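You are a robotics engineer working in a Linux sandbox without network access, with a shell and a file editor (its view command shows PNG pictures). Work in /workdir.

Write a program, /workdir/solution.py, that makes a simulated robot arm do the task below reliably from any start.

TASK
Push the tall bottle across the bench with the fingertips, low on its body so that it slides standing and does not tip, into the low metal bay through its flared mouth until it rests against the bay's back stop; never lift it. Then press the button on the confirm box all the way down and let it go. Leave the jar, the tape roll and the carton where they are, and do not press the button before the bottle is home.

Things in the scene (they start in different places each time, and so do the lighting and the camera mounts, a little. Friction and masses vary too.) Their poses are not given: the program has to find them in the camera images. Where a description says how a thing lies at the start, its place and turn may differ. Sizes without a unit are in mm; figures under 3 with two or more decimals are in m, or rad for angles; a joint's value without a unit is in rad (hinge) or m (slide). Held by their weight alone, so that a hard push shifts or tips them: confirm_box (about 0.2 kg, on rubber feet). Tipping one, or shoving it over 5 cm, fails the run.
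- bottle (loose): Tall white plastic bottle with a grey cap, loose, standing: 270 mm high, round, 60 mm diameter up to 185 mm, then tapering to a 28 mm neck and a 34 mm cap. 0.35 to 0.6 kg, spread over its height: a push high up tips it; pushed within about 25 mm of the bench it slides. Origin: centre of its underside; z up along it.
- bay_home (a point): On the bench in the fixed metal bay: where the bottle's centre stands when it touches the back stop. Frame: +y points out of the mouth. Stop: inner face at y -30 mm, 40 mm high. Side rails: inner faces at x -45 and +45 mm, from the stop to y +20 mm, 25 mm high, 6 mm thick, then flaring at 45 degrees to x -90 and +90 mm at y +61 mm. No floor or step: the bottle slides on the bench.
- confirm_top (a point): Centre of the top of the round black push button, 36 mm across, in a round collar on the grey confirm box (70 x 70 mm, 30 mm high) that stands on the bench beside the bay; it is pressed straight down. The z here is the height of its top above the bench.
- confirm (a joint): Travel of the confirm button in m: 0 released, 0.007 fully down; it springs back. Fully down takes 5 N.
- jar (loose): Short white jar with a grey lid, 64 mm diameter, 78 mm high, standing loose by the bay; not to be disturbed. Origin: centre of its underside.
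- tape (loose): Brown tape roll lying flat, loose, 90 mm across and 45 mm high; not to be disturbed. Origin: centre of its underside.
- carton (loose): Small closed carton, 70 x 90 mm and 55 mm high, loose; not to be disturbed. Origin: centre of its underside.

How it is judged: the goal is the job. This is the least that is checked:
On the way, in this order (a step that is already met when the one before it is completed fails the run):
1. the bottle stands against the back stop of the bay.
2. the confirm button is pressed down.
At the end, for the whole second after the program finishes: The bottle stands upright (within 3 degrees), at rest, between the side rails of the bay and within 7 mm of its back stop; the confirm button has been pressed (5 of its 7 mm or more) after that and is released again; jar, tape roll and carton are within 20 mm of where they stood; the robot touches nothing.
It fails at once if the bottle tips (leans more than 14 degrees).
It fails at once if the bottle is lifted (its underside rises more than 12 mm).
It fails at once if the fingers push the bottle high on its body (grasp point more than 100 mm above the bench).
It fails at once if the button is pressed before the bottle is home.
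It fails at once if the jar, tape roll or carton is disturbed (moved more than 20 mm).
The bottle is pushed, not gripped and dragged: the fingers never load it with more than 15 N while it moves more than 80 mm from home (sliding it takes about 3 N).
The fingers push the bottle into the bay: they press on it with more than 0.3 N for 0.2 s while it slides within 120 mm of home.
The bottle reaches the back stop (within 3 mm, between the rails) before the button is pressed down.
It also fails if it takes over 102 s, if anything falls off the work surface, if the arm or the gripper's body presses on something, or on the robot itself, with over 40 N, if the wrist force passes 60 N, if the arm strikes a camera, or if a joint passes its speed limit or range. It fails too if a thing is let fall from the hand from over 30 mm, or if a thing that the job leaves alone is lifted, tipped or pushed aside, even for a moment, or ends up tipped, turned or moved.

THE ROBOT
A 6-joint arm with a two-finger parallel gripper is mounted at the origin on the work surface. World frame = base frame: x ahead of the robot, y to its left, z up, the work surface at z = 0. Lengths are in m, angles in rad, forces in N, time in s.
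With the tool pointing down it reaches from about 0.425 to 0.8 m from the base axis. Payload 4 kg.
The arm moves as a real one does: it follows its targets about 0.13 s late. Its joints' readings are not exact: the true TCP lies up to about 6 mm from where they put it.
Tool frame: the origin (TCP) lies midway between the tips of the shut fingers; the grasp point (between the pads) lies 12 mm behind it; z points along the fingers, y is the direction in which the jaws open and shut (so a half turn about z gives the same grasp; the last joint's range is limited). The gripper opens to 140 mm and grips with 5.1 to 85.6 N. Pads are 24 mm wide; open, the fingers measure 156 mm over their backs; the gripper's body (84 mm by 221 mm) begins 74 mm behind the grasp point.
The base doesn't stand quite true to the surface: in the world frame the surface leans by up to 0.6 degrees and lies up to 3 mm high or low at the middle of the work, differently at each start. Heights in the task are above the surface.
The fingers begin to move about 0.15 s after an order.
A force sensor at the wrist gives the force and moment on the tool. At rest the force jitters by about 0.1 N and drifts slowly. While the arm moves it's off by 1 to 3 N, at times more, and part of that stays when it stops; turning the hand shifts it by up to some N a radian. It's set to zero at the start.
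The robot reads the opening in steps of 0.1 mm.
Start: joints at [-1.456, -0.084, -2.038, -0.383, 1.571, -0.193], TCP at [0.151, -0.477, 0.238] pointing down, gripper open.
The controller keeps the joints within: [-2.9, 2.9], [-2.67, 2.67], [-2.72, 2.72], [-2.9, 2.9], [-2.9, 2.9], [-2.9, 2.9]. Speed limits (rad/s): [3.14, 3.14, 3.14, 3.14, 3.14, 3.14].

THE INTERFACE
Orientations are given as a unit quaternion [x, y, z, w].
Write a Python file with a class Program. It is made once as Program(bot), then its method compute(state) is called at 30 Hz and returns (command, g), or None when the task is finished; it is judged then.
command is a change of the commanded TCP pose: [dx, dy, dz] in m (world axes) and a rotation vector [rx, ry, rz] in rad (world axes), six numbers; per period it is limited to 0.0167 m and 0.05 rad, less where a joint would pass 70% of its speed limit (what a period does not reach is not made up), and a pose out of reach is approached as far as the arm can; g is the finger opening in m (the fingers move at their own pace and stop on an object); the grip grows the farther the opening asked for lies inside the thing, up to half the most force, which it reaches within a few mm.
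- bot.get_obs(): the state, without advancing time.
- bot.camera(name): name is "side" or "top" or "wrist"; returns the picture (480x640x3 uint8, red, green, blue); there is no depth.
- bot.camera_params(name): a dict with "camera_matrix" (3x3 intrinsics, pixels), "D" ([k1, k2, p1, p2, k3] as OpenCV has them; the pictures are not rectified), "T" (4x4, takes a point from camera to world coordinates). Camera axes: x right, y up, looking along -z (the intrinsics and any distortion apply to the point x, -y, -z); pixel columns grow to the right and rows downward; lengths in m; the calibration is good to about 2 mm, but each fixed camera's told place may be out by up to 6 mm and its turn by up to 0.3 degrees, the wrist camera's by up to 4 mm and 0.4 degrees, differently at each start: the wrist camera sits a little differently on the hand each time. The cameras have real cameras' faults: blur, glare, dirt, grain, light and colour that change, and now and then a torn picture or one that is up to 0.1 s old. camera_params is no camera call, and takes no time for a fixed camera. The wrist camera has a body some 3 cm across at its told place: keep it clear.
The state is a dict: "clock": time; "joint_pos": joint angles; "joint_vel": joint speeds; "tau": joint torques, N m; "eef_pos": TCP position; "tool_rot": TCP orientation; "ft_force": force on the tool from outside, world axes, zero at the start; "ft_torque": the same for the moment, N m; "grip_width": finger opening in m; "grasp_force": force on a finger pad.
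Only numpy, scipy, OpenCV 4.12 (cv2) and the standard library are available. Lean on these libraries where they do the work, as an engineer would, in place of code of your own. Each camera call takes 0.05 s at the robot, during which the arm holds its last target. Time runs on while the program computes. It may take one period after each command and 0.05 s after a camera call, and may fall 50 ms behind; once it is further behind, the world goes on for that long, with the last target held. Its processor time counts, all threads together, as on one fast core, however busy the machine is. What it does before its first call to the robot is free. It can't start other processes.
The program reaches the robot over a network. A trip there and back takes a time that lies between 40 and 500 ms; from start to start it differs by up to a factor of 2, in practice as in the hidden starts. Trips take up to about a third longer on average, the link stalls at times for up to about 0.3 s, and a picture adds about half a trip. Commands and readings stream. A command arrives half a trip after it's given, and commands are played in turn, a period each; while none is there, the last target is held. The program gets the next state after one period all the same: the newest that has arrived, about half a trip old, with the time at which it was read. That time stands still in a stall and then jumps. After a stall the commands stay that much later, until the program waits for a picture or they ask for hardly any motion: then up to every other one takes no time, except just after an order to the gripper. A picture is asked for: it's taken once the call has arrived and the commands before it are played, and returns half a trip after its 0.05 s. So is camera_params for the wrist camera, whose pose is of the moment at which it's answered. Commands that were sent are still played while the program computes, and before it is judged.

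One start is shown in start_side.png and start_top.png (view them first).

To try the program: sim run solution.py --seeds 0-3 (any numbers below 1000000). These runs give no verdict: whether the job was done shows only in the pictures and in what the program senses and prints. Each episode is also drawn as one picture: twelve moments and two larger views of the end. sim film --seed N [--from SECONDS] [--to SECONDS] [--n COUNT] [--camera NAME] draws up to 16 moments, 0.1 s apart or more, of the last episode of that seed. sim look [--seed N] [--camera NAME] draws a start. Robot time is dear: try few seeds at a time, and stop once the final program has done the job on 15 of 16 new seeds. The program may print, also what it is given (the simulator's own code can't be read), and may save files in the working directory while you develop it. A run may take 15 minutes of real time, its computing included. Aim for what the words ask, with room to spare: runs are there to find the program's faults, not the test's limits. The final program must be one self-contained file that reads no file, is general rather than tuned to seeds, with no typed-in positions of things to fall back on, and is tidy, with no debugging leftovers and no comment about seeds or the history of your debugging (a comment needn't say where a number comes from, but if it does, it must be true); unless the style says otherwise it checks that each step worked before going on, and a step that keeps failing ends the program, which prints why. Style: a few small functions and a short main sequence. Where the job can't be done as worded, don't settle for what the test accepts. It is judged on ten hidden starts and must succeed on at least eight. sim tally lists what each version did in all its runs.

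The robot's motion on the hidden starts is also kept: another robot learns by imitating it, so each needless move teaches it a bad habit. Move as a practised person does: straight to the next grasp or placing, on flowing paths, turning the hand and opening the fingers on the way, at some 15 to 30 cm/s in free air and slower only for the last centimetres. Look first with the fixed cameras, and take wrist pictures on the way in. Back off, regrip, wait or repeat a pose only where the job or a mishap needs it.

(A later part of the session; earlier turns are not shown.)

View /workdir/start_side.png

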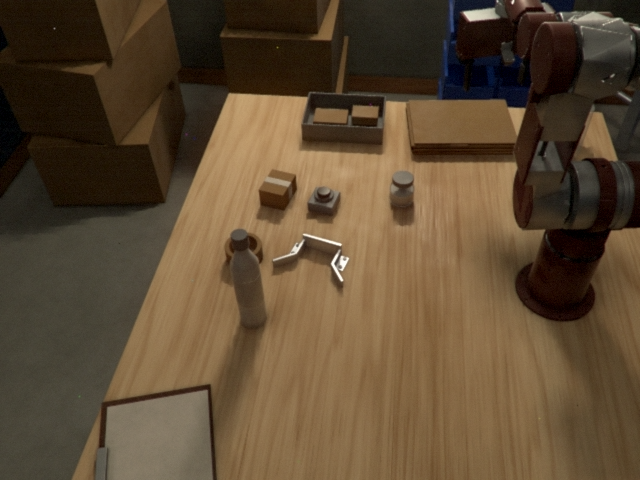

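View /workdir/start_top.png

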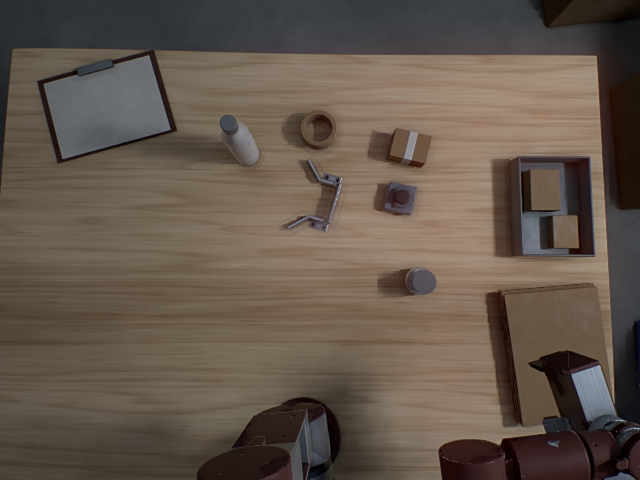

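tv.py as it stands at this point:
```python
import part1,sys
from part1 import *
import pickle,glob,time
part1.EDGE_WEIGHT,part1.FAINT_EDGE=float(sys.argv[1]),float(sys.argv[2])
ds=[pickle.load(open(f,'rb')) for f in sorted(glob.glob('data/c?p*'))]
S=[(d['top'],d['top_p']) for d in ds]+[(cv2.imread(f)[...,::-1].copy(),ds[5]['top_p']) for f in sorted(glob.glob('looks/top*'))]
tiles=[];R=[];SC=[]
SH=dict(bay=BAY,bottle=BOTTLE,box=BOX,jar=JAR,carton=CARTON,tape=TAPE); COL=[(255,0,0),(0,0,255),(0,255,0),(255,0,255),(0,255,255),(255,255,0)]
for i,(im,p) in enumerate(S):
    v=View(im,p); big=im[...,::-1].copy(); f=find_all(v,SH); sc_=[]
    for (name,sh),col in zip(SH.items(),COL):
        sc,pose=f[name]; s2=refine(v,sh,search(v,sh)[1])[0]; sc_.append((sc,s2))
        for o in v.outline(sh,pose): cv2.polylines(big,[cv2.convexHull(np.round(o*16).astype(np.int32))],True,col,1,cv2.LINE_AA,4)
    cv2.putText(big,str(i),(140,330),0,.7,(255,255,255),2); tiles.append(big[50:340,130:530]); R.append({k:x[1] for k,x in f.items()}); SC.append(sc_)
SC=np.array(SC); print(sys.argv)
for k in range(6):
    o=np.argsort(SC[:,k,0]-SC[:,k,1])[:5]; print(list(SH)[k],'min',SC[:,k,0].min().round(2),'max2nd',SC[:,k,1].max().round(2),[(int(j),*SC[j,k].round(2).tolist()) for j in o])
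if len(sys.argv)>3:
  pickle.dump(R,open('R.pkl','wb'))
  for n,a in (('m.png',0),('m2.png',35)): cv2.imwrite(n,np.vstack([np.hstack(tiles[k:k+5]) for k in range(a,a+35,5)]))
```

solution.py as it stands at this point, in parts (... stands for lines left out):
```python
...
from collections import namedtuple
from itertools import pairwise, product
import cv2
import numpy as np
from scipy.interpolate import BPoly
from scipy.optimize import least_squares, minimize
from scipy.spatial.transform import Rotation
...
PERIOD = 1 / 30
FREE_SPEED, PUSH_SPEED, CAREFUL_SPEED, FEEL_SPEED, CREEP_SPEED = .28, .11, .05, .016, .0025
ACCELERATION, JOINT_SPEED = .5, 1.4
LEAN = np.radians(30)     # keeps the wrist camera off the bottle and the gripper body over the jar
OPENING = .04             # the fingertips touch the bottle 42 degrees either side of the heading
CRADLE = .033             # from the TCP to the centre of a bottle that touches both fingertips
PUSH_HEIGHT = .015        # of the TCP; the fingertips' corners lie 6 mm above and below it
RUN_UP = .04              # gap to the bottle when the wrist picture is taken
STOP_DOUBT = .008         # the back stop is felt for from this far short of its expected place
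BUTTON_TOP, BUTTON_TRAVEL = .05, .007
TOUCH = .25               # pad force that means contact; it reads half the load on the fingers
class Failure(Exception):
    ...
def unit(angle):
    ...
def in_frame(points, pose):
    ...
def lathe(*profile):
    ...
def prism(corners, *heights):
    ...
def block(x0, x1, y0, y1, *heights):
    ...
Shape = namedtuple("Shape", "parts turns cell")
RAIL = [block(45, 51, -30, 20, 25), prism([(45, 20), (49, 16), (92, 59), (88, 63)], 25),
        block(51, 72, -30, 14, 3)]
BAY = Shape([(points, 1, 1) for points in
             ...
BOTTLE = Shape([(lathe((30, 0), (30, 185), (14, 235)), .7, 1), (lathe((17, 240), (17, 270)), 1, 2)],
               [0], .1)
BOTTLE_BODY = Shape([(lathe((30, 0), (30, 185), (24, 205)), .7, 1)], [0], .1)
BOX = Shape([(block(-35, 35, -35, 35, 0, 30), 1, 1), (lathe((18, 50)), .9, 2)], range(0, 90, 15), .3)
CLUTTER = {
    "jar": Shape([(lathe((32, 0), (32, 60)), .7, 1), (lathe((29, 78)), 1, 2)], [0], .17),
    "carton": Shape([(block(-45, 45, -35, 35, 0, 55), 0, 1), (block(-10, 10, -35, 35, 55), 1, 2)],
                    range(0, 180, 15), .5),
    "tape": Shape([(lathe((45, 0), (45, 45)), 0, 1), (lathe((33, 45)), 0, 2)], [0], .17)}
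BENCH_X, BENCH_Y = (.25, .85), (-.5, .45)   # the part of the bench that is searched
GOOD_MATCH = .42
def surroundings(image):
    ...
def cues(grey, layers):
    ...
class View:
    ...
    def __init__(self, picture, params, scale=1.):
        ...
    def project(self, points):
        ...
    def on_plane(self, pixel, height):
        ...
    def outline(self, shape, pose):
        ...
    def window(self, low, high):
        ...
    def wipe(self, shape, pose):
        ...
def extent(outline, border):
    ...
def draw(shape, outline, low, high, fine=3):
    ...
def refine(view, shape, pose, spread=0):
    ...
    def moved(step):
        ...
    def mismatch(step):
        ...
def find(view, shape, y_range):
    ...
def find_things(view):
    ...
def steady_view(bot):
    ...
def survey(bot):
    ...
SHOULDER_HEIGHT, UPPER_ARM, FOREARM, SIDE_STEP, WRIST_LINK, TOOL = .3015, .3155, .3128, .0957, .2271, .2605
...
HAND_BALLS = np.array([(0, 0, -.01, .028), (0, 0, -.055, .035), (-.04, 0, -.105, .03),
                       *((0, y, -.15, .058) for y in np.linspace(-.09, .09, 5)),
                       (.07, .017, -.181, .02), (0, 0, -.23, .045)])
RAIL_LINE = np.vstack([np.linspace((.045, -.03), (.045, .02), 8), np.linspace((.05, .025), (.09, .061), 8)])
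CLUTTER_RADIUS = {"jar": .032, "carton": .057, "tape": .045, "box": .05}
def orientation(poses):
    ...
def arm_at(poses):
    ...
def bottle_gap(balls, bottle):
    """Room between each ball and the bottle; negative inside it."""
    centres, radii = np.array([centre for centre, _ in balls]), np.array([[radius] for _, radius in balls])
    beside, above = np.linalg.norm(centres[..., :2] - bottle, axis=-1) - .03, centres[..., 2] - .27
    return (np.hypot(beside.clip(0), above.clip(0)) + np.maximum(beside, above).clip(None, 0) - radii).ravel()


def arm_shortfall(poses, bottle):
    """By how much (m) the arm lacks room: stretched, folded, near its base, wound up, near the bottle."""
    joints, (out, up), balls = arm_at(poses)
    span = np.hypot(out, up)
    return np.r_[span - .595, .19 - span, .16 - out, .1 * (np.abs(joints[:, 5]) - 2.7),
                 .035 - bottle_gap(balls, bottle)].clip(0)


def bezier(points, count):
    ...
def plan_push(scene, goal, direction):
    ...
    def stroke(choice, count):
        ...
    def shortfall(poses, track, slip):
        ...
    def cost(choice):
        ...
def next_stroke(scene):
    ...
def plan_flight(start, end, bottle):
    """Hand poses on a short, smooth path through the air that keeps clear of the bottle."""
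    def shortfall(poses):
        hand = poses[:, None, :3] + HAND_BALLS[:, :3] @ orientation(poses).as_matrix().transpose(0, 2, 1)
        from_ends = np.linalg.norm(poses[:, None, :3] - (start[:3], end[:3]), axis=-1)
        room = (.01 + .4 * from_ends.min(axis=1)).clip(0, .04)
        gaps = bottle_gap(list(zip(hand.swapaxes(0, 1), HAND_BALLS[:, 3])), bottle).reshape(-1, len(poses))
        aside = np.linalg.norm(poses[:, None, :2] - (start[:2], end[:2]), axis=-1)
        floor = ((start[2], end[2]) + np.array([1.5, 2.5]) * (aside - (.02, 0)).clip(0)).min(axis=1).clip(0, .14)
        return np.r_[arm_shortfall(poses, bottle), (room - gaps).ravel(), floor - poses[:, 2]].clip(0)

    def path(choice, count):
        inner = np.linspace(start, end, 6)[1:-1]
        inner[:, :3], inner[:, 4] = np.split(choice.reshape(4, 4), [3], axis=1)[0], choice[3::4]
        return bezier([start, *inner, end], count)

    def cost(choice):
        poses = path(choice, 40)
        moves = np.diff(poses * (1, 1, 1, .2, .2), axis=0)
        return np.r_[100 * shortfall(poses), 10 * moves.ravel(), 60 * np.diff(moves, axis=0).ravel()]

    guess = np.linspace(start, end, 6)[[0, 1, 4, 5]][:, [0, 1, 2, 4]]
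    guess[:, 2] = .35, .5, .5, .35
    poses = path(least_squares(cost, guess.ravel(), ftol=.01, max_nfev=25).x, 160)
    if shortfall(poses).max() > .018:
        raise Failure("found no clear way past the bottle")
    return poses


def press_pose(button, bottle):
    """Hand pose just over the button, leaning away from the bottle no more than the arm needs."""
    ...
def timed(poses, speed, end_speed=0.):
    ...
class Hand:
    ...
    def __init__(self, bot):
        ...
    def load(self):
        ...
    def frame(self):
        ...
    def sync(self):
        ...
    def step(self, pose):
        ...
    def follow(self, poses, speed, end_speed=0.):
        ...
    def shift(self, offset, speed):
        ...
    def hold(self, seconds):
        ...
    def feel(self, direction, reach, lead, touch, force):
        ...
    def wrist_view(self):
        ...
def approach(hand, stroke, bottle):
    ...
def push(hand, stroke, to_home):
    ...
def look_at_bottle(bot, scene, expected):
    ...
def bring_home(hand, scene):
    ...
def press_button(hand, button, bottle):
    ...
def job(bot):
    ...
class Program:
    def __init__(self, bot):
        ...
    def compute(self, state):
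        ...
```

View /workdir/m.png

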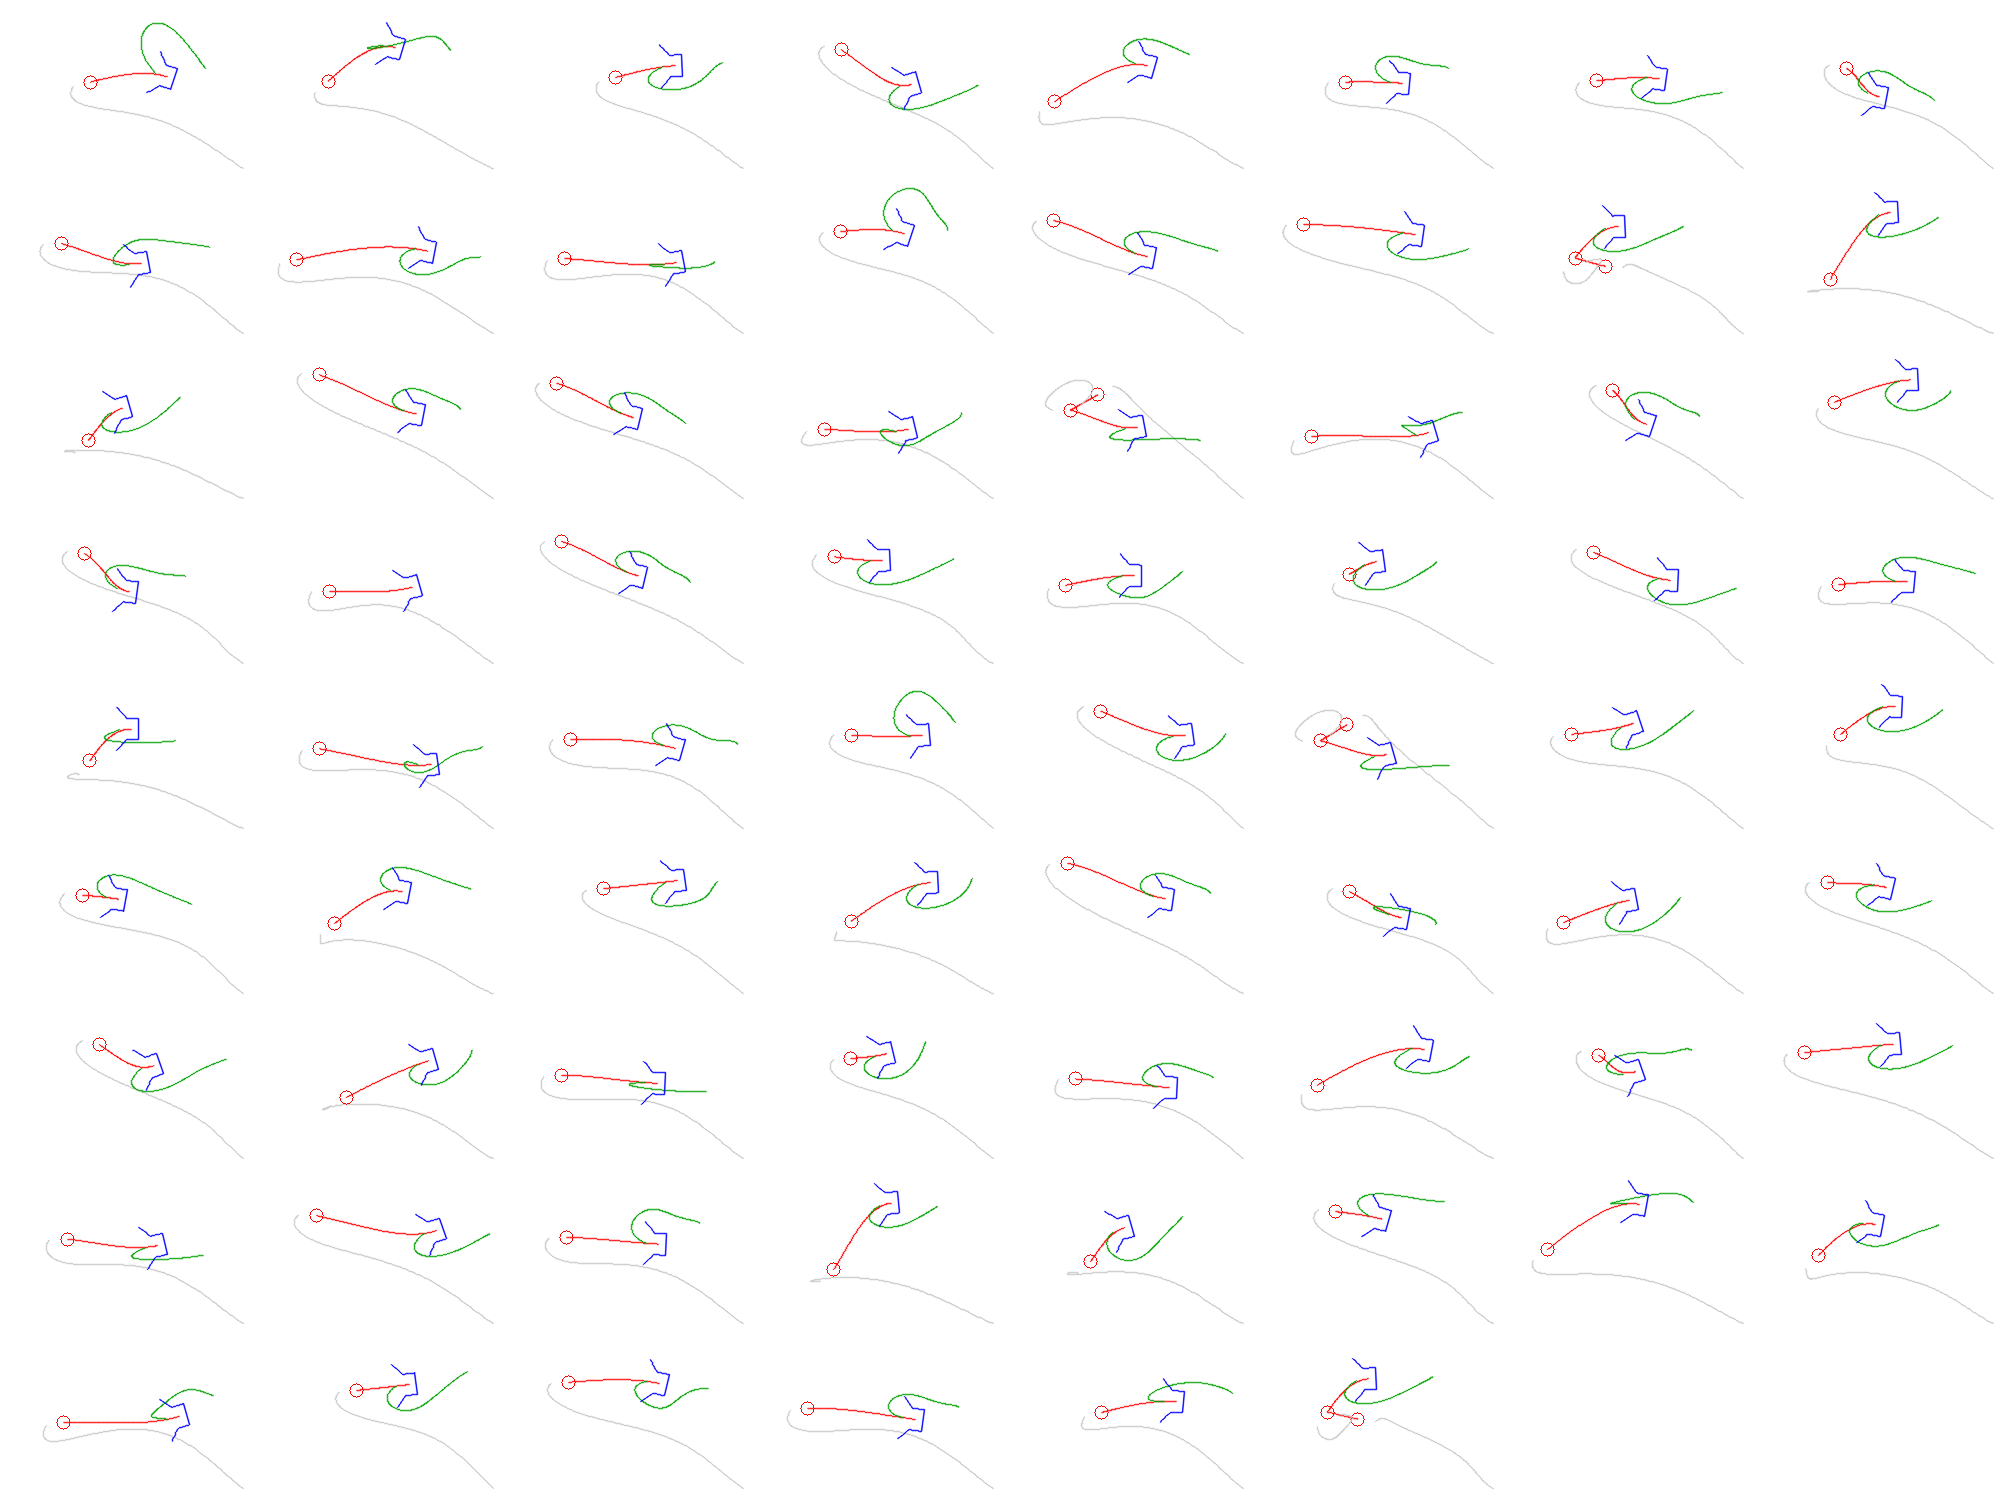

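```bash
cd /workdir; python3 - <<'E'
s=open('solution.py').read()
old=s[s.index("    beside, above = np.linalg.norm(centres"):s.index("def arm_shortfall")]
s=s.replace(old,'''    beside = np.linalg.norm(centres[..., :2] - bottle, axis=-1) - np.reshape([.03, .018], (2, 1, 1))
    above = centres[..., 2] - np.reshape([.215, .27], (2, 1, 1))   # the body, and the neck and cap
    gaps = np.hypot(beside.clip(0), above.clip(0)) + np.maximum(beside, above).clip(None, 0)
    return gaps.min(axis=0) - radii


''')
s=s.replace(".035 - bottle_gap(balls, bottle)]",".03 - bottle_gap(balls, bottle).ravel()]")
s=s.replace(", bottle).reshape(-1, len(poses))",", bottle)")
old=s[s.index("    def path(choice, count)"):s.index("    if shortfall(poses).max() > .018")]
s=s.replace(old,'''    def path(choice, count):
        return bezier([start, *(straight + np.insert(choice.reshape(4, 4), 3, 0, axis=1)), end], count)

    def cost(choice):
        poses = path(choice, 40)
        moves = np.diff(poses * (1, 1, 1, .2, .2), axis=0)
        astray = (poses[:, :2] - start[:2]) @ unit(np.arctan2(*(end - start)[1::-1]) + np.pi / 2)
        return np.r_[100 * shortfall(poses), 10 * moves.ravel(), 60 * np.diff(moves, axis=0).ravel(), 1.5 * astray]

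    straight = np.linspace(start, end, 6)[1:-1]
    arch = np.zeros((4, 4))   # changes to x, y, z and lean of the inner control points
    arch[:, 2] = (.35, .5, .5, .35) - straight[:, 2]
    arch[:, :2] = np.outer([-.4, -.4, .4, .4], (end - start)[:2])
    poses = path(least_squares(cost, arch.ravel(), ftol=.01, max_nfev=25).x, 160)
''')
open('solution.py','w').write(s)
E
cat > tv.py <<'E'
from solution import *
import pickle,glob,time
ds=[pickle.load(open(f,'rb')) for f in sorted(glob.glob('data/c?p*'))]
S=[(d['top'],d['top_p']) for d in ds]+[(cv2.imread(f)[...,::-1].copy(),ds[5]['top_p']) for f in sorted(glob.glob('looks/top*'))]
O=pickle.load(open('R.pkl','rb')); R=[]; T=[]
for i,(im,p) in enumerate(S):
    t=time.time(); f=find_things(View(im,p)); T.append(time.time()-t); R.append(f)
    d={k:(round(np.linalg.norm(f[k][:2]-O[i][k][:2])*1000,1) if k in f else None) for k in O[i]}
    if any(v is None or v>2.5 for v in d.values()): print(i,d,f['box'])
print(np.mean(T)); pickle.dump(R,open('R2.pkl','wb'))
E
export OPENBLAS_NUM_THREADS=1; python3 tv.py; sed -i 's/R.pkl/R2.pkl/' tp.py; (python3 tp.py > o1 & python3 tp.py 1 > o2 & python3 tp.py 2 > o3; wait); grep -E "FAIL|home0" o1; echo; head -12 o1; echo; cat o2 o3
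```

View /workdir/m.png

```text
20 {'jar': np.float64(0.1), 'bottle': np.float64(0.2), 'box': np.float64(0.2), 'bay': np.float64(0.0), 'carton': np.float64(0.1), 'tape': np.float64(10.5)} [ 0.39511772 -0.29579334 -0.02656126]
25 {'carton': np.float64(0.2), 'bottle': np.float64(0.0), 'jar': np.float64(0.6), 'bay': np.float64(0.0), 'tape': np.float64(0.1), 'box': np.float64(768.2)} [ 0.54583896 -0.3556222   0.12269715]
0.5506229162216186
7 home0 slip -5 5 0 len 1.00 fly 3.4s z0.23 q3 1.76-2.35 q6 -0.19 cpu 0.25 0.46 | home0 slip 0 0 0 len 1.00 fly 2.0s z0.14 q3 1.86-1.97 q6 -1.44 cpu 0.13 0.33 | home1 slip -10 10 1 len 1.00 fly 3.6s z0.33 q3 0.84-2.23 q6 2.36 cpu 0.15 0.32 | lean 0 fly 3.5s z0.37 cpu 0.27
8 home0 slip 0 0 0 len 1.00 fly 3.9s z0.25 q3 1.75-2.39 q6 -0.19 cpu 0.19 0.32 | home1 slip -10 10 2 len 1.00 fly 3.9s z0.35 q3 1.17-2.45 q6 2.30 cpu 0.19 0.22 | lean 0 fly 3.5s z0.34 cpu 0.17
14 home0 slip -8 9 0 len 1.00 fly 3.1s z0.24 q3 2.06-2.53 q6 -0.19 cpu 0.42 0.41 | home1 slip 2 4 -4 len 1.03 fly 3.2s z0.31 q3 1.82-2.53 q6 1.67 cpu 0.17 0.30 | lean 0 fly 3.4s z0.34 cpu 0.22
20 home0 slip 0 0 0 len 1.00 fly 3.6s z0.27 q3 1.47-2.12 q6 -0.19 cpu 0.18 0.40 | home0 slip 0 0 0 len 1.00 fly 2.0s z0.14 q3 1.64-1.97 q6 -1.90 cpu 0.16 0.43 | home1 slip -8 8 2 len 1.00 fly 4.0s z0.35 q3 1.35-2.44 q6 2.30 cpu 0.18 0.22 | lean 0 fly 3.5s z0.36 cpu 0.15
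22 home0 slip 0 0 0 len 1.00 fly 3.3s z0.24 q3 1.81-2.13 q6 -0.19 cpu 0.21 0.34 | home1 slip -11 11 1 len 1.00 fly 3.9s z0.35 q3 1.07-2.19 q6 2.37 cpu 0.18 0.22 | lean 0 fly 3.2s z0.34 cpu 0.25
37 home0 slip -0 0 -0 len 1.00 fly 3.6s z0.26 q3 1.44-2.13 q6 -0.19 cpu 0.15 0.34 | home0 slip -0 0 0 len 1.00 fly 2.0s z0.14 q3 1.62-1.97 q6 -1.93 cpu 0.14 0.39 | home1 slip -7 7 2 len 1.00 fly 4.0s z0.35 q3 1.39-2.41 q6 2.30 cpu 0.20 0.26 | lean 0 fly 3.5s z0.36 cpu 0.18
54 home0 slip -2 2 0 len 1.00 fly 3.6s z0.24 q3 1.33-2.19 q6 -0.19 cpu 0.19 0.28 | home1 slip -0 2 2 len 1.01 fly 4.0s z0.34 q3 1.47-2.26 q6 2.29 cpu 0.15 0.30 | lean 0 fly 3.4s z0.34 cpu 0.24
69 home0 slip -3 3 -0 len 1.00 fly 3.0s z0.23 q3 2.06-2.53 q6 -0.19 cpu 0.48 0.47 | home1 slip 1 4 -4 len 1.03 fly 3.6s z0.38 q3 1.80-2.53 q6 1.62 cpu 0.14 0.22 | lean 0 fly 3.4s z0.34 cpu 0.21

0 home1 slip -0 3 -3 len 1.01 fly 4.6s z0.40 q3 1.76-2.08 q6 1.86 cpu 0.18 0.27 | lean 0 fly 3.4s z0.37 cpu 0.19
1 home1 slip 1 5 -5 len 1.04 fly 4.0s z0.23 q3 1.50-2.40 q6 1.78 cpu 0.12 0.28 | lean 0 fly 3.4s z0.35 cpu 0.32
2 home1 slip 0 1 -1 len 1.00 fly 4.1s z0.37 q3 1.96-2.19 q6 1.65 cpu 0.09 0.26 | lean 0 fly 3.3s z0.35 cpu 0.29
3 home1 slip -18 18 5 len 1.03 fly 4.6s z0.32 q3 0.77-2.28 q6 2.40 cpu 0.24 0.27 | lean 0 fly 3.5s z0.35 cpu 0.18
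4 home1 slip 1 5 -5 len 1.03 fly 4.9s z0.37 q3 1.78-2.09 q6 1.87 cpu 0.13 0.33 | lean 0 fly 3.3s z0.35 cpu 0.23
5 home1 slip 0 0 -0 len 1.00 fly 4.5s z0.38 q3 1.65-2.17 q6 2.06 cpu 0.11 0.21 | lean 0 fly 3.3s z0.34 cpu 0.28
6 home1 slip 1 1 -1 len 1.00 fly 4.3s z0.36 q3 1.87-2.12 q6 1.96 cpu 0.11 0.42 | lean 0 fly 3.4s z0.34 cpu 0.28
7 home0 slip -5 5 0 len 1.00 fly 3.4s z0.23 q3 1.76-2.35 q6 -0.19 cpu 0.25 0.46 | home0 slip 0 0 0 len 1.00 fly 2.0s z0.14 q3 1.86-1.97 q6 -1.44 cpu 0.13 0.33 | home1 slip -10 10 1 len 1.00 fly 3.6s z0.33 q3 0.84-2.23 q6 2.36 cpu 0.15 0.32 | lean 0 fly 3.5s z0.37 cpu 0.27
8 home0 slip 0 0 0 len 1.00 fly 3.9s z0.25 q3 1.75-2.39 q6 -0.19 cpu 0.19 0.32 | home1 slip -10 10 2 len 1.00 fly 3.9s z0.35 q3 1.17-2.45 q6 2.30 cpu 0.19 0.22 | lean 0 fly 3.5s z0.34 cpu 0.17
9 home1 slip 1 2 -2 len 1.01 fly 5.1s z0.37 q3 1.26-2.16 q6 2.23 cpu 0.09 0.31 | lean 0 fly 3.5s z0.37 cpu 0.24
10 home1 slip -4 4 2 len 1.00 fly 4.9s z0.39 q3 1.44-2.45 q6 2.30 cpu 0.13 0.16 | lean 0 fly 3.5s z0.36 cpu 0.29
11 home1 slip 0 2 -2 len 1.01 fly 4.2s z0.28 q3 1.58-2.23 q6 1.98 cpu 0.11 0.32 | lean 0 fly 3.2s z0.34 cpu 0.27

6 home0 slip -12 12 0 len 1.00 fly 3.5s z0.25 q3 1.41-2.15 q6 -0.19 cpu 0.24 0.30 | home1 slip -13 13 2 len 1.00 fly 3.8s z0.35 q3 0.97-2.02 q6 2.45 cpu 0.37 0.21 | lean 0 fly 3.4s z0.35 cpu 0.30
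7 home0 slip -1 1 0 len 1.00 fly 3.7s z0.23 q3 1.52-2.46 q6 -0.19 cpu 0.21 0.23 | home1 slip -6 6 1 len 1.00 fly 3.9s z0.35 q3 1.04-2.10 q6 2.30 cpu 0.15 0.21 | lean 0 fly 3.4s z0.34 cpu 0.26
8 home0 slip 0 0 -0 len 1.00 fly 3.8s z0.24 q3 1.86-2.36 q6 -0.19 cpu 0.18 0.24 | home0 slip 0 0 0 len 1.00 fly 2.0s z0.14 q3 1.94-2.07 q6 -1.63 cpu 0.28 0.37 | home0 slip 0 0 0 len 1.00 fly 2.0s z0.14 q3 1.91-2.08 q6 -1.36 cpu 0.17 0.37 | lean 0 fly 4.5s z0.23 cpu 0.48
11 home0 slip 0 0 0 len 1.00 fly 3.4s z0.24 q3 1.65-2.18 q6 -0.19 cpu 0.13 0.35 | home1 slip -7 7 2 len 1.01 fly 4.0s z0.35 q3 1.51-2.47 q6 2.30 cpu 0.21 0.28 | lean 0 fly 3.3s z0.34 cpu 0.30
21 home0 slip 0 0 0 len 1.00 fly 3.7s z0.23 q3 1.29-2.17 q6 -0.19 cpu 0.18 0.40 | home1 slip -23 23 5 len 1.02 fly 4.0s z0.35 q3 0.97-2.30 q6 2.56 cpu 0.20 0.26 | lean 0 fly 3.0s z0.27 cpu 0.22
49 home0 slip -0 0 -0 len 1.00 fly 3.4s z0.24 q3 1.61-2.15 q6 -0.19 cpu 0.13 0.33 | home1 slip -7 7 2 len 1.00 fly 4.0s z0.35 q3 1.35-2.31 q6 2.30 cpu 0.17 0.24 | lean -9 fly 3.2s z0.33 cpu 0.31
52 home0 slip -7 7 0 len 1.00 fly 3.6s z0.27 q3 1.61-2.30 q6 -0.19 cpu 0.18 0.27 | home1 slip -4 4 1 len 1.00 fly 4.0s z0.35 q3 1.43-2.28 q6 2.30 cpu 0.09 0.20 | lean 0 fly 3.2s z0.34 cpu 0.29
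54 home0 slip 0 0 0 len 1.00 fly 3.6s z0.23 q3 1.39-2.37 q6 -0.19 cpu 0.12 0.33 | home0 slip 0 0 0 len 1.00 fly 2.0s z0.14 q3 1.58-1.95 q6 -1.96 cpu 0.16 0.41 | home1 slip -9 9 2 len 1.00 fly 4.0s z0.35 q3 1.39-2.51 q6 2.30 cpu 0.20 0.26 | lean -17 fly 3.3s z0.32 cpu 0.17
79 home0 slip 0 0 0 len 1.00 fly 3.3s z0.24 q3 1.70-2.15 q6 -0.19 cpu 0.16 0.29 | home1 slip -6 6 2 len 1.01 fly 4.0s z0.35 q3 1.53-2.43 q6 2.30 cpu 0.16 0.27 | lean 0 fly 3.0s z0.25 cpu 0.25
87 home0 slip 0 0 -0 len 1.00 fly 3.7s z0.25 q3 1.60-2.38 q6 -0.19 cpu 0.15 0.34 | home1 slip -6 6 1 len 1.00 fly 4.0s z0.35 q3 1.11-2.24 q6 2.30 cpu 0.16 0.23 | lean 0 fly 3.5s z0.36 cpu 0.16
91 home0 slip -0 0 -0 len 1.00 fly 3.9s z0.25 q3 1.70-2.41 q6 -0.19 cpu 0.12 0.28 | home1 slip -9 9 1 len 1.00 fly 3.9s z0.35 q3 0.97-2.28 q6 2.30 cpu 0.16 0.23 | lean 0 fly 3.5s z0.33 cpu 0.25
3 home0 slip 0 0 0 len 1.00 fly 3.5s z0.23 q3 2.00-2.53 q6 -0.19 cpu 0.11 0.26 | home1 slip -10 10 0 len 1.00 fly 3.7s z0.33 q3 1.19-2.27 q6 2.37 cpu 0.14 0.39 | lean 0 fly 3.3s z0.35 cpu 0.23
19 home0 slip -0 0 -0 len 1.00 fly 3.6s z0.24 q3 1.36-2.12 q6 -0.19 cpu 0.13 0.22 | home1 slip -23 23 6 len 1.02 fly 3.9s z0.35 q3 0.66-2.10 q6 2.56 cpu 0.26 0.23 | lean 0 fly 3.4s z0.33 cpu 0.14
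21 home0 slip 0 0 0 len 1.00 fly 3.7s z0.25 q3 1.44-2.34 q6 -0.19 cpu 0.11 0.34 | home1 slip -8 8 3 len 1.01 fly 4.0s z0.35 q3 1.27-2.40 q6 2.30 cpu 0.14 0.23 | lean -17 fly 3.2s z0.32 cpu 0.34
37 home0 slip 0 0 0 len 1.00 fly 3.9s z0.27 q3 1.46-2.33 q6 -0.19 cpu 0.14 0.28 | home0 slip -0 0 -0 len 1.00 fly 2.0s z0.14 q3 1.59-1.80 q6 -1.75 cpu 0.13 0.37 | home1 slip -10 10 2 len 1.00 fly 3.9s z0.35 q3 1.02-2.42 q6 2.30 cpu 0.23 0.22 | lean -9 fly 3.4s z0.34 cpu 0.28
76 home0 slip -5 5 0 len 1.00 fly 3.7s z0.23 q3 1.12-2.37 q6 -0.19 cpu 0.25 0.37 | home1 slip -2 2 2 len 1.01 fly 3.9s z0.30 q3 1.25-2.13 q6 2.30 cpu 0.12 0.49 | lean 0 fly 3.5s z0.36 cpu 0.17
80 home0 slip -25 26 3 len 1.02 fly 3.2s z0.25 q3 2.06-2.54 q6 -0.19 cpu 0.31 0.29 | home1 slip 0 4 -4 len 1.02 fly 3.5s z0.34 q3 1.96-2.55 q6 1.94 cpu 0.13 0.23 | lean 0 fly 3.4s z0.36 cpu 0.21
84 home0 slip 0 0 0 len 1.00 fly 3.5s z0.24 q3 1.76-2.17 q6 -0.19 cpu 0.08 0.33 | home1 slip -8 8 1 len 1.00 fly 3.8s z0.35 q3 0.89-2.26 q6 2.30 cpu 0.20 0.23 | lean 0 fly 3.0s z0.32 cpu 0.39
88 home0 slip 0 0 0 len 1.00 fly 3.6s z0.23 q3 1.68-2.46 q6 -0.19 cpu 0.11 0.20 | home1 slip -7 7 2 len 1.00 fly 4.0s z0.35 q3 1.26-2.33 q6 2.30 cpu 0.17 0.18 | lean 0 fly 3.6s z0.34 cpu 0.26
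```

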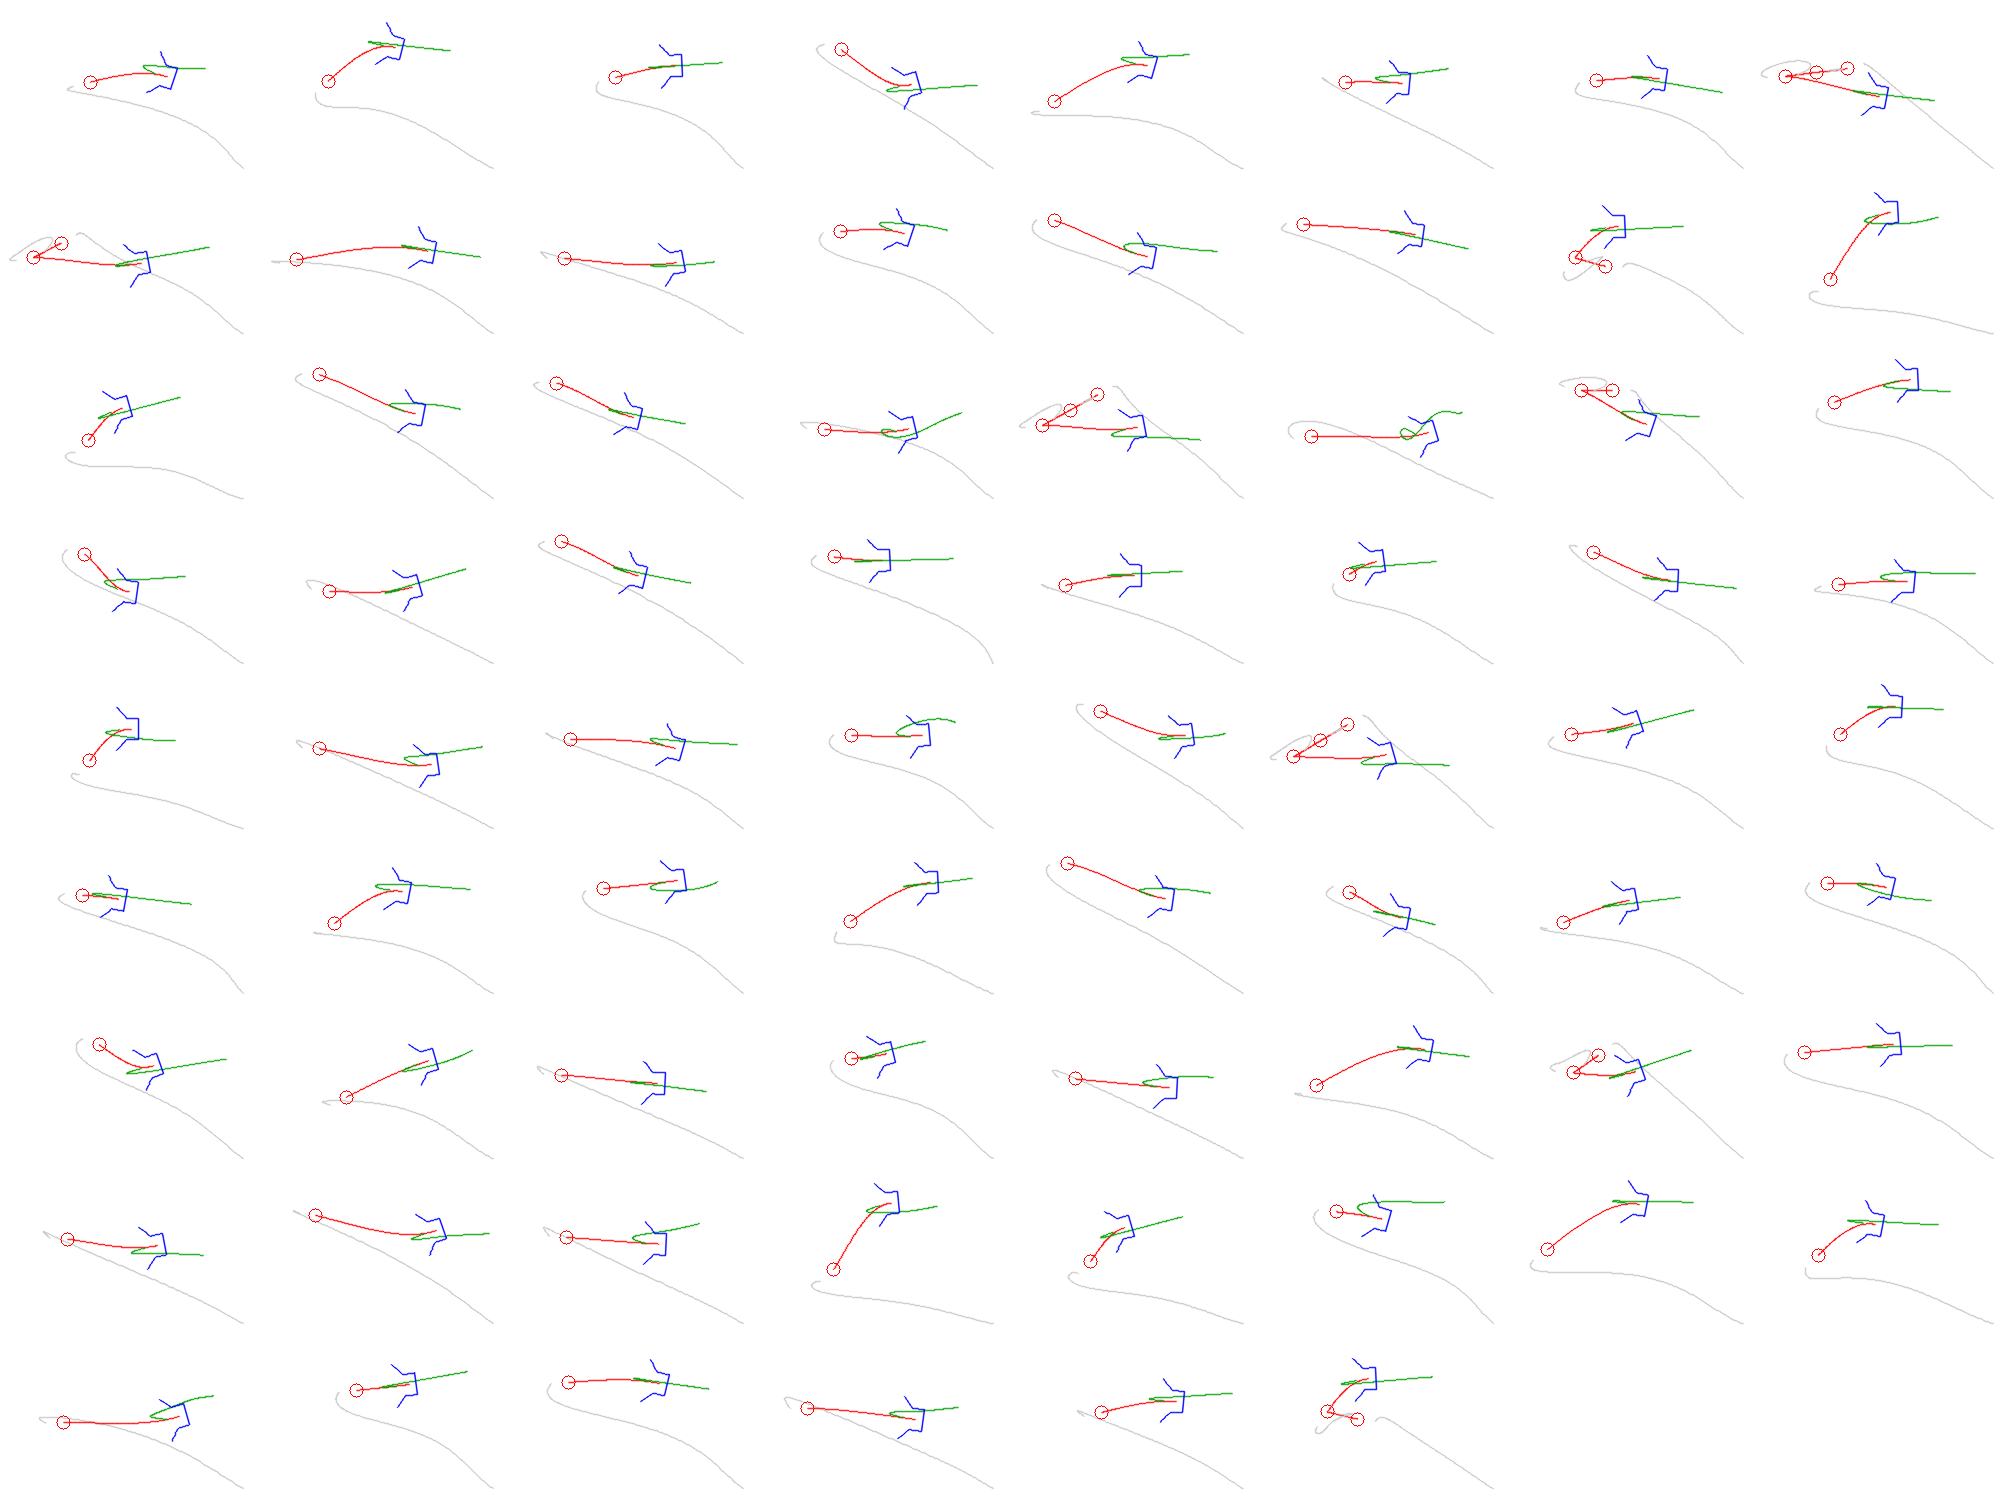

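```bash
cd /workdir; python3 - <<'E'
from solution import *
for h in np.radians(np.arange(-90,-181,-7)):
    o=[]
    for back in (0,.04):
        p=np.array([[*(np.array([.58,.13])-(CRADLE+back)*unit(h)),.015,h,LEAN]]); j,_,b=arm_at(p); g=bottle_gap(b,np.array([.58,.13]))[:,0]
        o.append(f'q6 {j[0,5]:.2f} gap {g.min()*1000:.0f} ball {g.argmin()} z {b[-1][0][0,2]:.3f}')
    print(round(np.degrees(h)),o)
E
```

```text
-90 ['q6 1.94 gap 87 ball 1 z 0.281', 'q6 2.00 gap 80 ball 9 z 0.288']
-97 ['q6 2.06 gap 79 ball 9 z 0.294', 'q6 2.12 gap 59 ball 9 z 0.300']
-104 ['q6 2.18 gap 63 ball 9 z 0.305', 'q6 2.23 gap 40 ball 9 z 0.310']
-111 ['q6 2.29 gap 51 ball 9 z 0.315', 'q6 2.33 gap 25 ball 9 z 0.319']
-118 ['q6 2.39 gap 42 ball 9 z 0.324', 'q6 2.43 gap 16 ball 9 z 0.327']
-125 ['q6 2.49 gap 34 ball 8 z 0.331', 'q6 2.53 gap 13 ball 9 z 0.333']
-132 ['q6 2.59 gap 29 ball 8 z 0.337', 'q6 2.62 gap 15 ball 8 z 0.339']
-139 ['q6 2.68 gap 27 ball 8 z 0.342', 'q6 2.71 gap 16 ball 8 z 0.344']
-146 ['q6 2.77 gap 24 ball 4 z 0.346', 'q6 2.79 gap 19 ball 8 z 0.347']
-153 ['q6 2.86 gap 17 ball 4 z 0.350', 'q6 2.87 gap 22 ball 7 z 0.350']
-160 ['q6 2.94 gap 11 ball 4 z 0.352', 'q6 2.95 gap 24 ball 7 z 0.352']
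-167 ['q6 3.03 gap 9 ball 4 z 0.353', 'q6 3.03 gap 25 ball 7 z 0.353']
-174 ['q6 3.11 gap 8 ball 4 z 0.354', 'q6 3.11 gap 26 ball 4 z 0.354']
```

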